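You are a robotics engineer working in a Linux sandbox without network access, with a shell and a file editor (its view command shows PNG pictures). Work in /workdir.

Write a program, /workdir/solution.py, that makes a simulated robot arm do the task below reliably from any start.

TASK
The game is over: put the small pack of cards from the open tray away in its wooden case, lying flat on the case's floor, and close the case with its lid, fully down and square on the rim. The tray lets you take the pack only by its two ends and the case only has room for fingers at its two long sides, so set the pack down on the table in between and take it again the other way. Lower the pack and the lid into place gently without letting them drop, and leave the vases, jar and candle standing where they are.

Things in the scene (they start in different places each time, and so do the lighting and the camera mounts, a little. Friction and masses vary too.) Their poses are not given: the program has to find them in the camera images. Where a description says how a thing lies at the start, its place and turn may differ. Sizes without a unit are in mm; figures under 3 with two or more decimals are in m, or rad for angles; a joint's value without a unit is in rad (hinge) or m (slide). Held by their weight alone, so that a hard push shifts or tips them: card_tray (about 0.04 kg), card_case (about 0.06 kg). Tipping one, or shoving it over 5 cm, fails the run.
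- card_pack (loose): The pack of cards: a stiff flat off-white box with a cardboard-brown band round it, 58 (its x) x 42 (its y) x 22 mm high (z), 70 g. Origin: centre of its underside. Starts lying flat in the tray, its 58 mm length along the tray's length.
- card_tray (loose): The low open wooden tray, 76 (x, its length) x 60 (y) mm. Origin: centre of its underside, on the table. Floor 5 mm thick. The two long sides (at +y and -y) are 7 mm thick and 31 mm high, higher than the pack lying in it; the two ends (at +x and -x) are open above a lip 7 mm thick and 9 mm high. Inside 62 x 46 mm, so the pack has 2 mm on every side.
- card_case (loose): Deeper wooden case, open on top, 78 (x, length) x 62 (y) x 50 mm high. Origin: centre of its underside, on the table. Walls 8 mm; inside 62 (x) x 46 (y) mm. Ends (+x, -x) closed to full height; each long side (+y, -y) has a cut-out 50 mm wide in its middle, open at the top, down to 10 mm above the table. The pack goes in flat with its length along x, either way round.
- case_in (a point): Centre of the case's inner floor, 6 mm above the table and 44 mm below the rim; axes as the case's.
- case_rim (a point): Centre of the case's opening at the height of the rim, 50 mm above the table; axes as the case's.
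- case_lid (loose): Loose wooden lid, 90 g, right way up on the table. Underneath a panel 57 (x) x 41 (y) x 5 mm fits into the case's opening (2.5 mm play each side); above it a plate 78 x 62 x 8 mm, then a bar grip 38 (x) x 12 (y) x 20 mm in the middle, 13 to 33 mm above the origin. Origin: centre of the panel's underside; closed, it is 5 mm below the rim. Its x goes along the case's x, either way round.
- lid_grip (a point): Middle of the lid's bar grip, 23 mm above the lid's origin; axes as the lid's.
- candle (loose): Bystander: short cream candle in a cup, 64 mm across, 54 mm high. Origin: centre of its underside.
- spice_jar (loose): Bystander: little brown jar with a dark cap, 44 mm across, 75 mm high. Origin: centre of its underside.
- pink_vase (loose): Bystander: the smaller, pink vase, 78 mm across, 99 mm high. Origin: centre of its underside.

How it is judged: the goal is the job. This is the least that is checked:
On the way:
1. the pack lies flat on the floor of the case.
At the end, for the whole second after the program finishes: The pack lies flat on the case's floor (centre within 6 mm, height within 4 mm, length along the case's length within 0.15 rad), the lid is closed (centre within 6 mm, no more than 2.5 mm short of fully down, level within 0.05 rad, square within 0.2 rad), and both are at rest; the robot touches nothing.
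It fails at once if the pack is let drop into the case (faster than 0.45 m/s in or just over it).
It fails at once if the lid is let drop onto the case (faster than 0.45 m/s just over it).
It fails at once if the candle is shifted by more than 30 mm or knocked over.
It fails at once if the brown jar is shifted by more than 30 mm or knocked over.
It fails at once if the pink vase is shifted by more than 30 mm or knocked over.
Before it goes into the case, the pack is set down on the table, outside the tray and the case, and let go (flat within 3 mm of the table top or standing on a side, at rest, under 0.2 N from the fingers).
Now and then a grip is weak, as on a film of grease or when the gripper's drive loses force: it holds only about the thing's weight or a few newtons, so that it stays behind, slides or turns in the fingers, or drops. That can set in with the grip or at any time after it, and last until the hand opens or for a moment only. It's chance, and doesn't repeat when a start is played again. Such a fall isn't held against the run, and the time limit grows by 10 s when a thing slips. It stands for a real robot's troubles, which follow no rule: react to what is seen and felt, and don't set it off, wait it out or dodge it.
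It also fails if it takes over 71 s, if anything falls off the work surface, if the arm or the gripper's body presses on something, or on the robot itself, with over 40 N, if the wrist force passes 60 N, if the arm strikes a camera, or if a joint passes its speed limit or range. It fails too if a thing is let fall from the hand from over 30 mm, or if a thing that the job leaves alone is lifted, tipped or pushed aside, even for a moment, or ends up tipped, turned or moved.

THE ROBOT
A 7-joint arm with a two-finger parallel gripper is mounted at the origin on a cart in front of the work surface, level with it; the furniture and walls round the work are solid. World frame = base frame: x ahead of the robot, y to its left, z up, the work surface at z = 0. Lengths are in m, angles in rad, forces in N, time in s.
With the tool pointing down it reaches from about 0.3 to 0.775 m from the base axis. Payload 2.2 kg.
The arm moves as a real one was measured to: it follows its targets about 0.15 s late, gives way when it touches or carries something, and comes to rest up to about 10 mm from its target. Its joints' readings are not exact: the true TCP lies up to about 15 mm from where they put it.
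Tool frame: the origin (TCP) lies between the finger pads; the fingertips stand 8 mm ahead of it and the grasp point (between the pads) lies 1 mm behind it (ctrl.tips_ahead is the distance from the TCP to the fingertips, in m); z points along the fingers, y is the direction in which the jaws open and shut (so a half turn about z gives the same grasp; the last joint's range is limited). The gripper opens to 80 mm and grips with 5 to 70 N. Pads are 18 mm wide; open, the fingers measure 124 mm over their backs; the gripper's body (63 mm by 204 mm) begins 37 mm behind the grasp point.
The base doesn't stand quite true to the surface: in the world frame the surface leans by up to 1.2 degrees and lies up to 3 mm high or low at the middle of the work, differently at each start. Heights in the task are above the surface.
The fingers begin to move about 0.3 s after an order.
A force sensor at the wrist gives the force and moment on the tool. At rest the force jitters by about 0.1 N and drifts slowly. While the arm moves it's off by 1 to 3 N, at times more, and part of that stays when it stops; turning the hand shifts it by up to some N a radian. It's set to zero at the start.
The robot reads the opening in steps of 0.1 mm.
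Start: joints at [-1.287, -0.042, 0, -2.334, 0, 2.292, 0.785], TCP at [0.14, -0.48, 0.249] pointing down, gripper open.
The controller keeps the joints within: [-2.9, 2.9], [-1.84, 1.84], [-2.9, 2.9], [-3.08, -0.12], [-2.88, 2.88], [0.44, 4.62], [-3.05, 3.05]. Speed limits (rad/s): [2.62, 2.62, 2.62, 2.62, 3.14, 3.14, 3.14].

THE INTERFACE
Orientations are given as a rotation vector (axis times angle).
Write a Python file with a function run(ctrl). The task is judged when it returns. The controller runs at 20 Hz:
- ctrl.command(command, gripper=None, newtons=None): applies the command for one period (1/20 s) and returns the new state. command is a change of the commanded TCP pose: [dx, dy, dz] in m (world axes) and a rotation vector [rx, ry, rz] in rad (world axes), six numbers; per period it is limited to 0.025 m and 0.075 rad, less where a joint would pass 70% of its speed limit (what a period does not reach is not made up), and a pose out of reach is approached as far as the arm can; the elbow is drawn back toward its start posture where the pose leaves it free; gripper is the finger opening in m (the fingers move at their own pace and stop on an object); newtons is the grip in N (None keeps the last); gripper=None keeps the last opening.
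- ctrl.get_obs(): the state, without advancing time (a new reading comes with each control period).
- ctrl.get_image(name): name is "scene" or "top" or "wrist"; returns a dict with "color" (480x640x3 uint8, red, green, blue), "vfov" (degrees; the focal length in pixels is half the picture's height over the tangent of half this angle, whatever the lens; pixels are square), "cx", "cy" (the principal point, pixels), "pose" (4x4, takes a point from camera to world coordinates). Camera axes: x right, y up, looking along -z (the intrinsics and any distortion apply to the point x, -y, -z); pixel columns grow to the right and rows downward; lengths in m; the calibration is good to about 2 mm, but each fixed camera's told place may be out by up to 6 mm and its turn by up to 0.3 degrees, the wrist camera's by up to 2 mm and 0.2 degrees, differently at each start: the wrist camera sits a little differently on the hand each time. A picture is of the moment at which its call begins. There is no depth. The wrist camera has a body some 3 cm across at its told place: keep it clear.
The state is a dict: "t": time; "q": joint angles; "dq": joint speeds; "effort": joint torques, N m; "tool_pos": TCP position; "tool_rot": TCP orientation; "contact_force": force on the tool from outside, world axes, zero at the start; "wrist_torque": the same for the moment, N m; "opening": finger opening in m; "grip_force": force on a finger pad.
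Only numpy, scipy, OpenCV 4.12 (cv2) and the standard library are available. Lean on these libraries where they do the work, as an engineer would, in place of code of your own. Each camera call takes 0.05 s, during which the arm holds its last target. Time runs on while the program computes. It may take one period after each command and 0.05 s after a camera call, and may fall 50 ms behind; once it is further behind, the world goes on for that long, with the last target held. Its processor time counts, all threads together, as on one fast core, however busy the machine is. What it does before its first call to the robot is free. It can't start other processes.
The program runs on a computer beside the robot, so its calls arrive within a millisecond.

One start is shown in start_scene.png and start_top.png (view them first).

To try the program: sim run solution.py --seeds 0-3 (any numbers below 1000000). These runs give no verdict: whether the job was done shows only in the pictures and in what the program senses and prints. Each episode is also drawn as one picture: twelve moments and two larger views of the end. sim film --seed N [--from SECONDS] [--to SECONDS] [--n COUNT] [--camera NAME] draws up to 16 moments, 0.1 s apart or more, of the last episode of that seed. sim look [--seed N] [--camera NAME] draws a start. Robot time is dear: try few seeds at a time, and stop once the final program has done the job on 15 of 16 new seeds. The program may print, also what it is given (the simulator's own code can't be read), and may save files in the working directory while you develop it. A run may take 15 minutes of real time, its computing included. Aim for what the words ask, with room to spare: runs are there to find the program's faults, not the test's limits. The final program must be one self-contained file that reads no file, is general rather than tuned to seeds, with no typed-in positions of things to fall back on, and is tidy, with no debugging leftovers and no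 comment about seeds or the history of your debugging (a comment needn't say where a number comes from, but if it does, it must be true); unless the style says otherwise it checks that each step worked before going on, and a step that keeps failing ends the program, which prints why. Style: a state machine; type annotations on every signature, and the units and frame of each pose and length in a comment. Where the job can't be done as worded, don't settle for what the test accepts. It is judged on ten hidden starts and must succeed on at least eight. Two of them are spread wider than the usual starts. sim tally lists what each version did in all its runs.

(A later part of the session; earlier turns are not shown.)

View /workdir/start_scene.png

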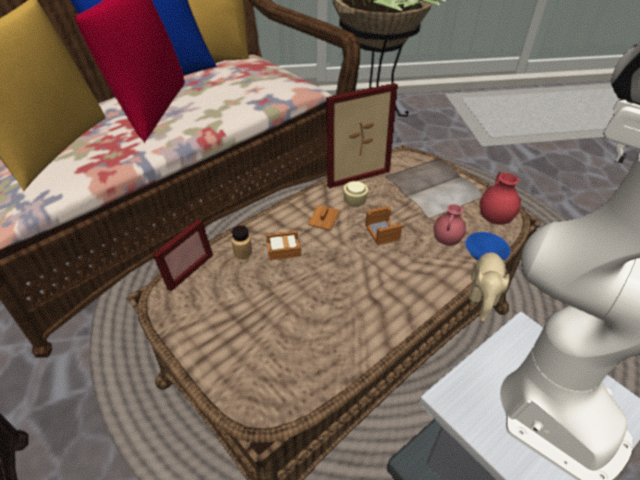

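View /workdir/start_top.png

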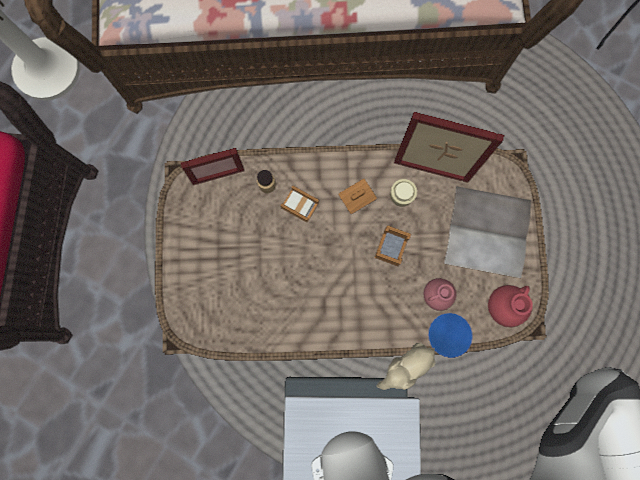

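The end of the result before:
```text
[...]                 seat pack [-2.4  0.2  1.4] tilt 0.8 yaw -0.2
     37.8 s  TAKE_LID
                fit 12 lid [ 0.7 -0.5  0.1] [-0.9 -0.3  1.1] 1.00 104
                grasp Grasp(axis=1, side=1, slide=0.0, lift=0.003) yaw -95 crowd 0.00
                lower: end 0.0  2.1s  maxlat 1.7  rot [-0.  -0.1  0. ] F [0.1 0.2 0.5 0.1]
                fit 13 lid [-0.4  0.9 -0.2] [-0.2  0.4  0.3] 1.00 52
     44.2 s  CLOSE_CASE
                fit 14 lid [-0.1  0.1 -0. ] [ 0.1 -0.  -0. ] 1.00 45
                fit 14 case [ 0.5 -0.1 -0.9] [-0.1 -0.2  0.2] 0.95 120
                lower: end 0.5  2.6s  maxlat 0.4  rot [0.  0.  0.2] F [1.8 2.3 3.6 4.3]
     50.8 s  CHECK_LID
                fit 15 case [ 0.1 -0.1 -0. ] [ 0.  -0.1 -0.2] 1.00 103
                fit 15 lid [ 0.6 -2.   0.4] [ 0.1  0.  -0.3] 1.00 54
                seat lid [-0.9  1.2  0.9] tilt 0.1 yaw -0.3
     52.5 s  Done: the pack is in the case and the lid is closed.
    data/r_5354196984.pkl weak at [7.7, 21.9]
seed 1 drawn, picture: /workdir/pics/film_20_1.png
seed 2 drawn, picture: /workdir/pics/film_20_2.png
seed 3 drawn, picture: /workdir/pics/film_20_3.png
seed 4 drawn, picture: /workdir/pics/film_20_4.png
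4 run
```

```bash
cd /workdir; python3 show.py data/r_5377117646.pkl "[2,3,7,8,9,11]" 10 17; cp m2.png m3.png; python3 show.py data/r_5354196984.pkl - 6 17; python3 -c "
import cv2,numpy as np
cv2.imwrite('m2.png',np.vstack([cv2.imread('m3.png'),cv2.imread('m2.png')]))"; sim film --seed 4 --from 12.5 --to 15 --n 8 --camera wrist
```

View /workdir/m.png

View /workdir/m2.png

```text
picture: /workdir/pics/part_0_4.png
```

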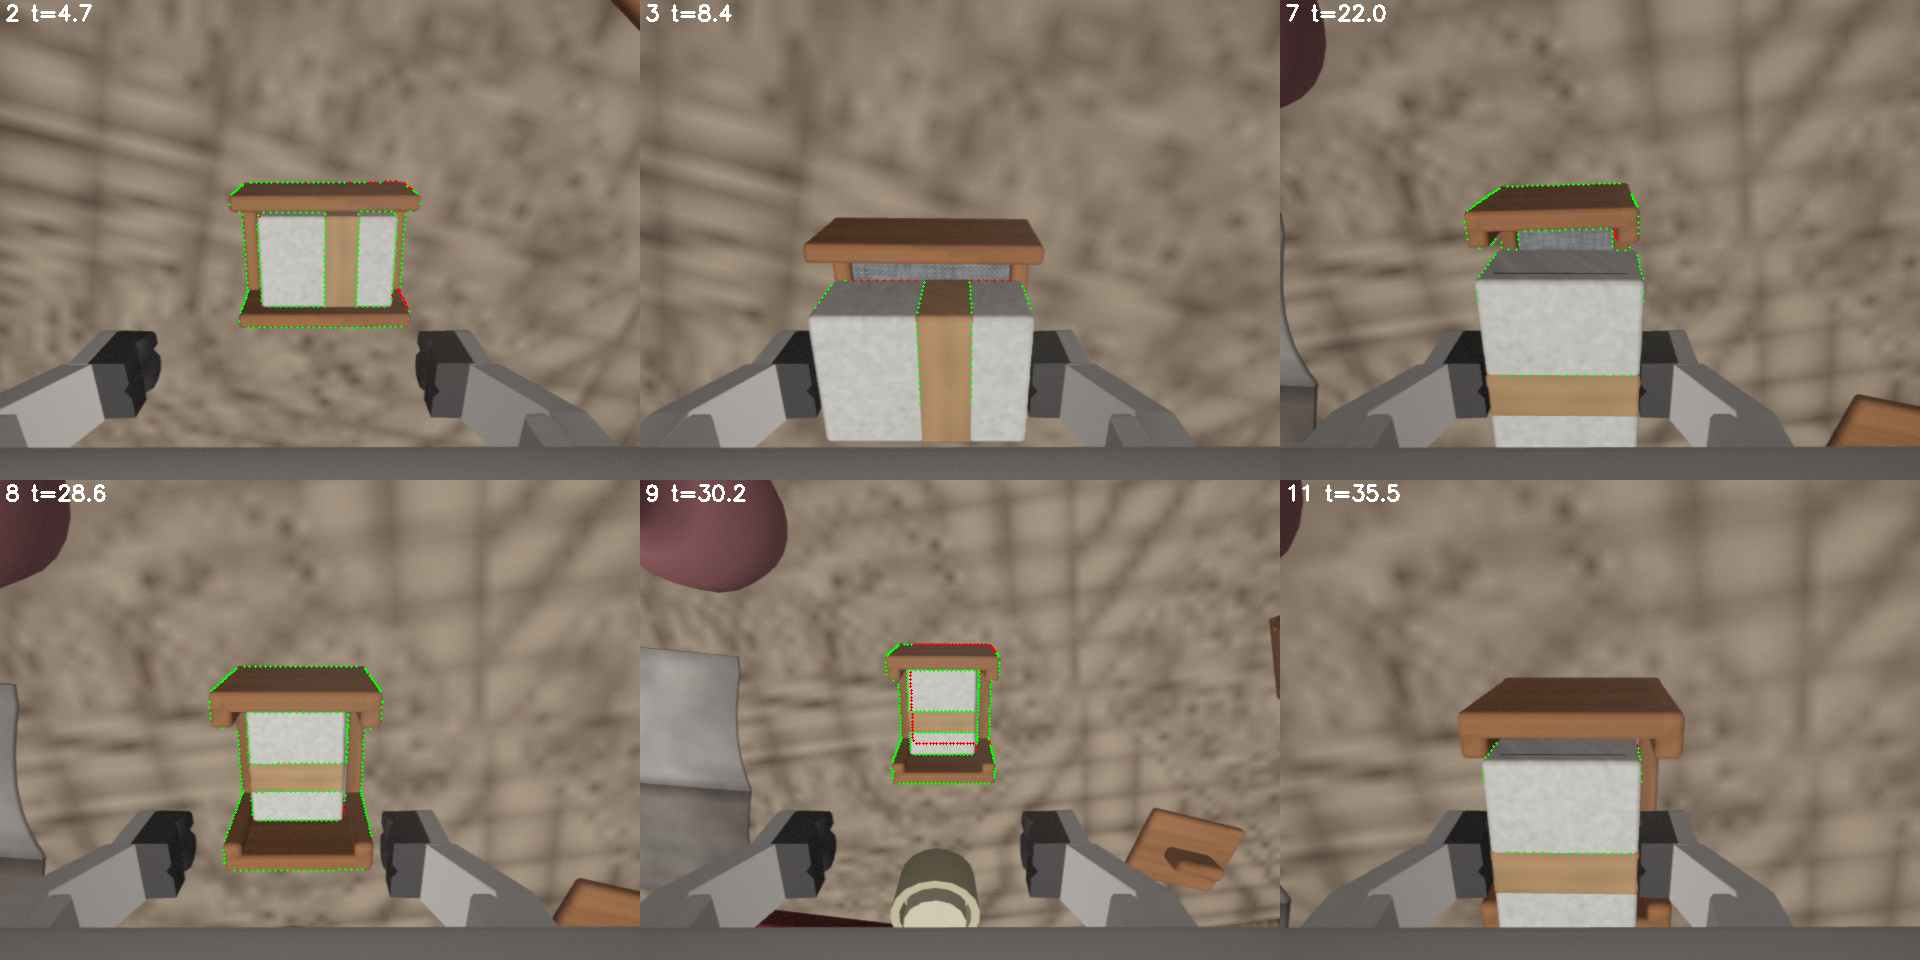

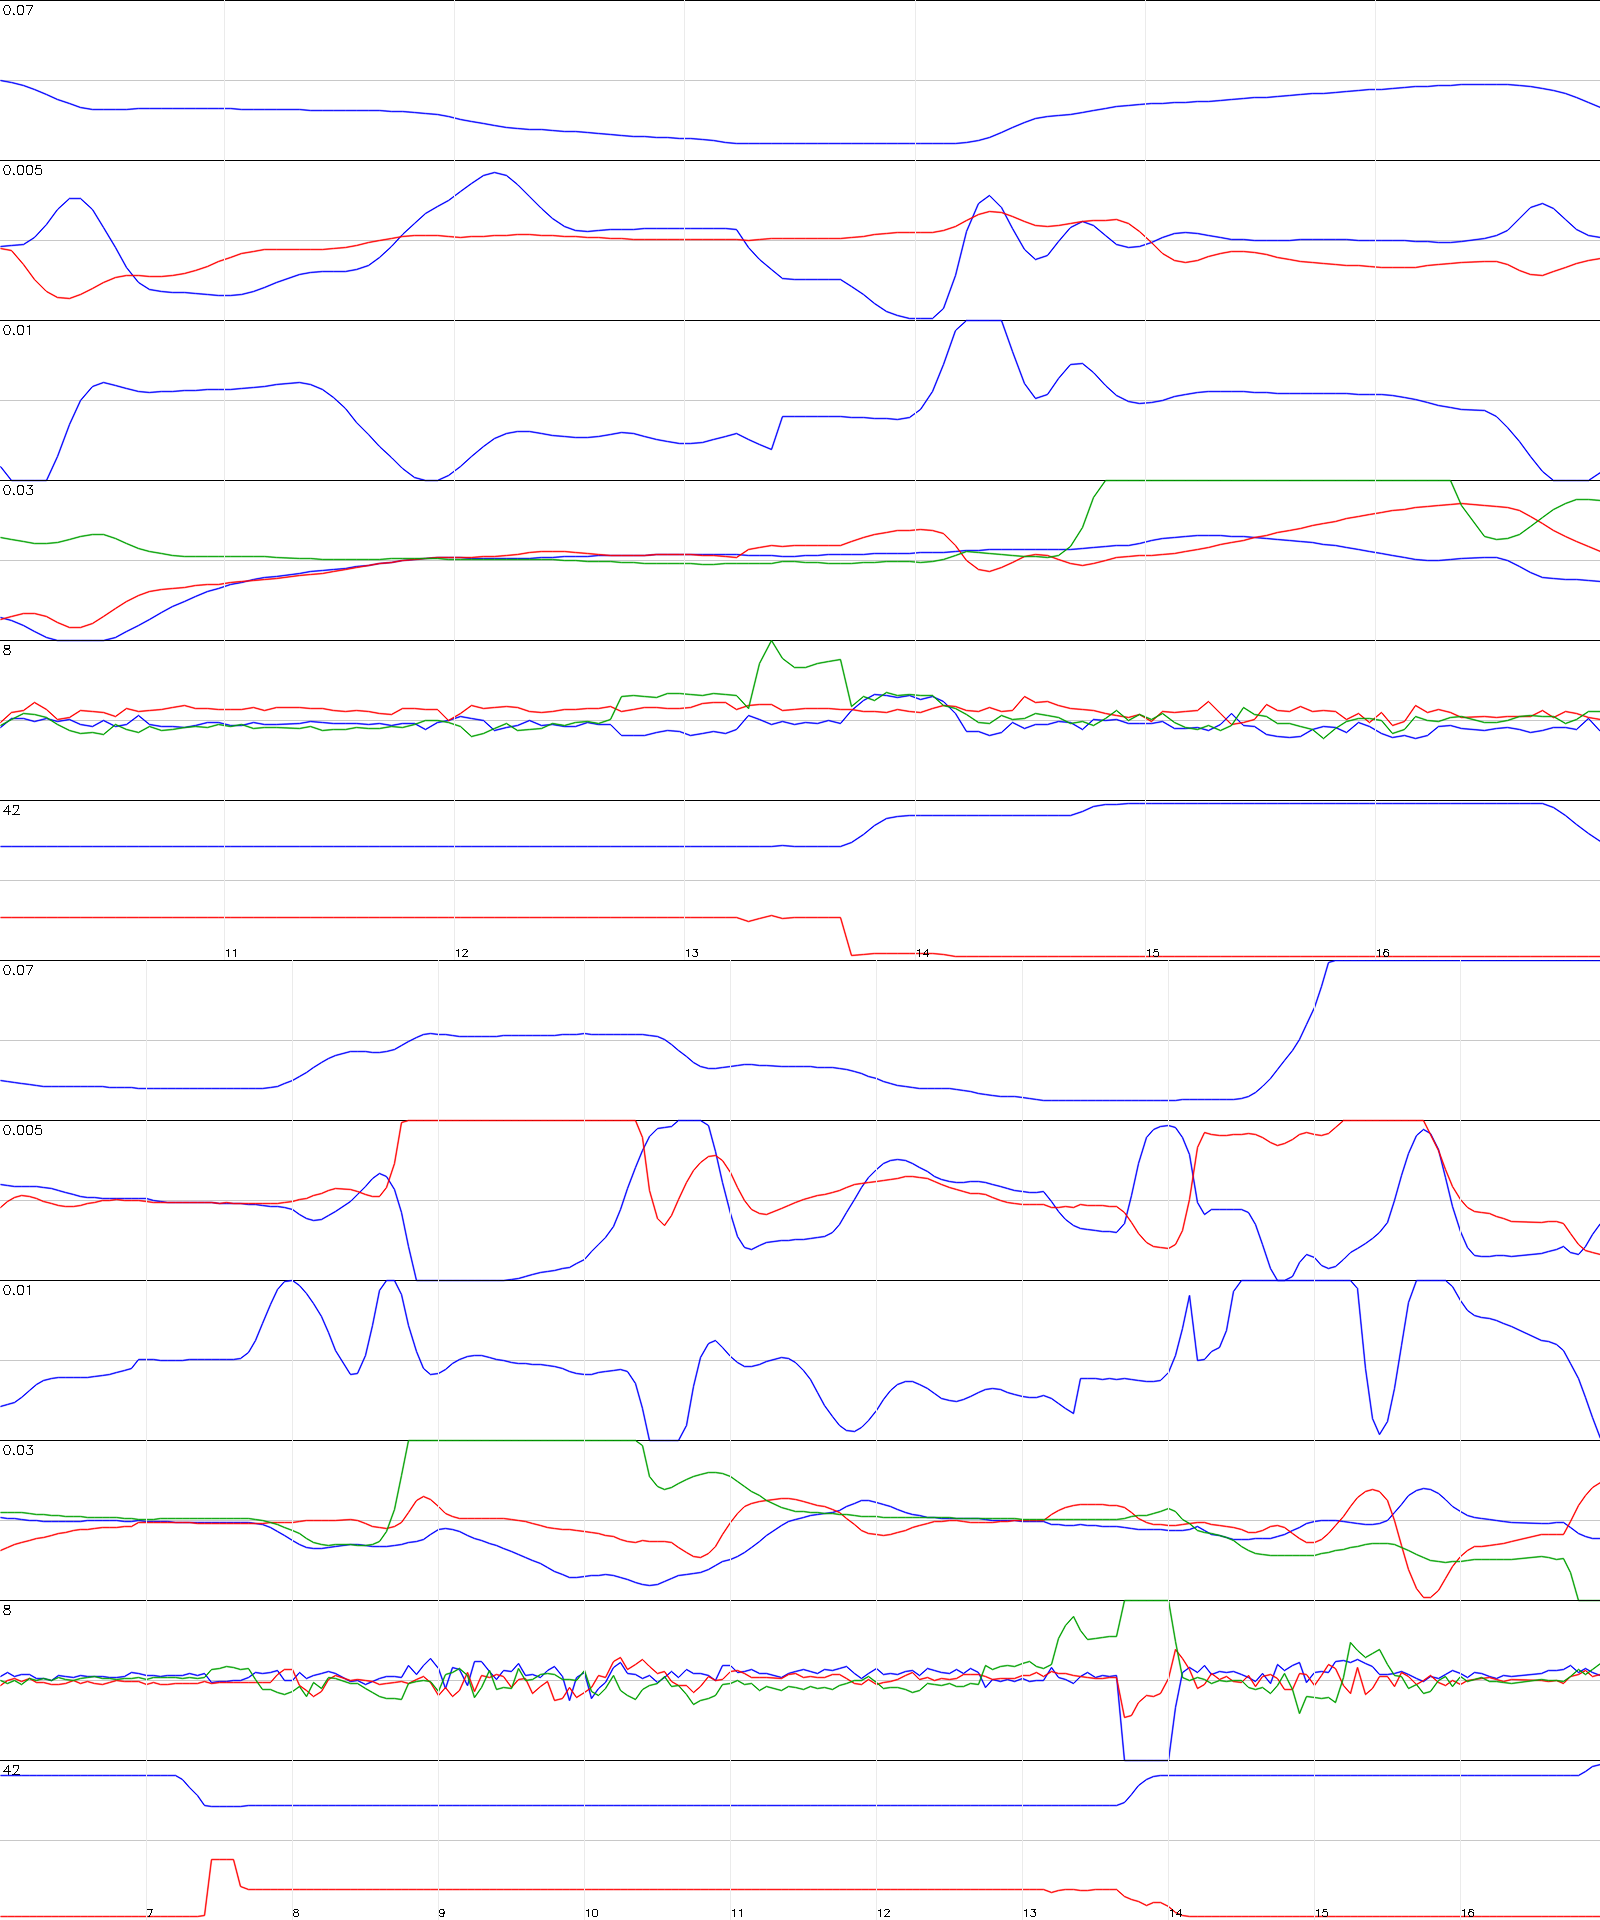

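```bash
cd /workdir; cat > noise.py <<'E'
import pickle,glob,numpy as np,os
for fn in sorted(glob.glob('data/r_*'),key=os.path.getmtime)[1:]:
    L=pickle.load(open(fn,'rb'))['L'];F=np.array([l['contact_force'][2] for l in L]);r=np.array([l['ref'][:3,3] for l in L]);v=np.diff(r,axis=0,prepend=r[:1])*20
    held=np.array([l['g']==0 for l in L]);m=(v[:,2]<-.003)&(v[:,2]>-.036)&(np.hypot(v[:,0],v[:,1])<.02)&held
    out=[];seg=[]
    for i in range(15,len(L)):
        if m[i]: seg.append((F[i-2:i+1].min()-np.median(F[i-15:i+1]),F[i]-np.median(F[i-11:i+1])))
        elif seg:
            if len(seg)>12: s=np.array(seg);out.append('%.0fs:%.1f/%.1f'%(L[i]['t'],*s[:-6].max(0)))
            seg=[]
    print(out)
E
python3 noise.py; python3 show.py data/r_5334720548.pkl -
```

View /workdir/m2.png

```text
['12s:0.1/0.5', '26s:0.2/0.6', '41s:0.0/0.4']
['21s:0.1/0.6', '40s:0.6/1.2', '55s:0.1/0.8']
['13s:1.7/2.0', '36s:0.5/0.8', '50s:0.2/0.4']
['13s:2.7/2.8', '26s:0.3/0.7', '40s:0.3/0.9', '52s:0.4/0.8', '65s:0.3/0.8', '77s:0.2/0.7']
```

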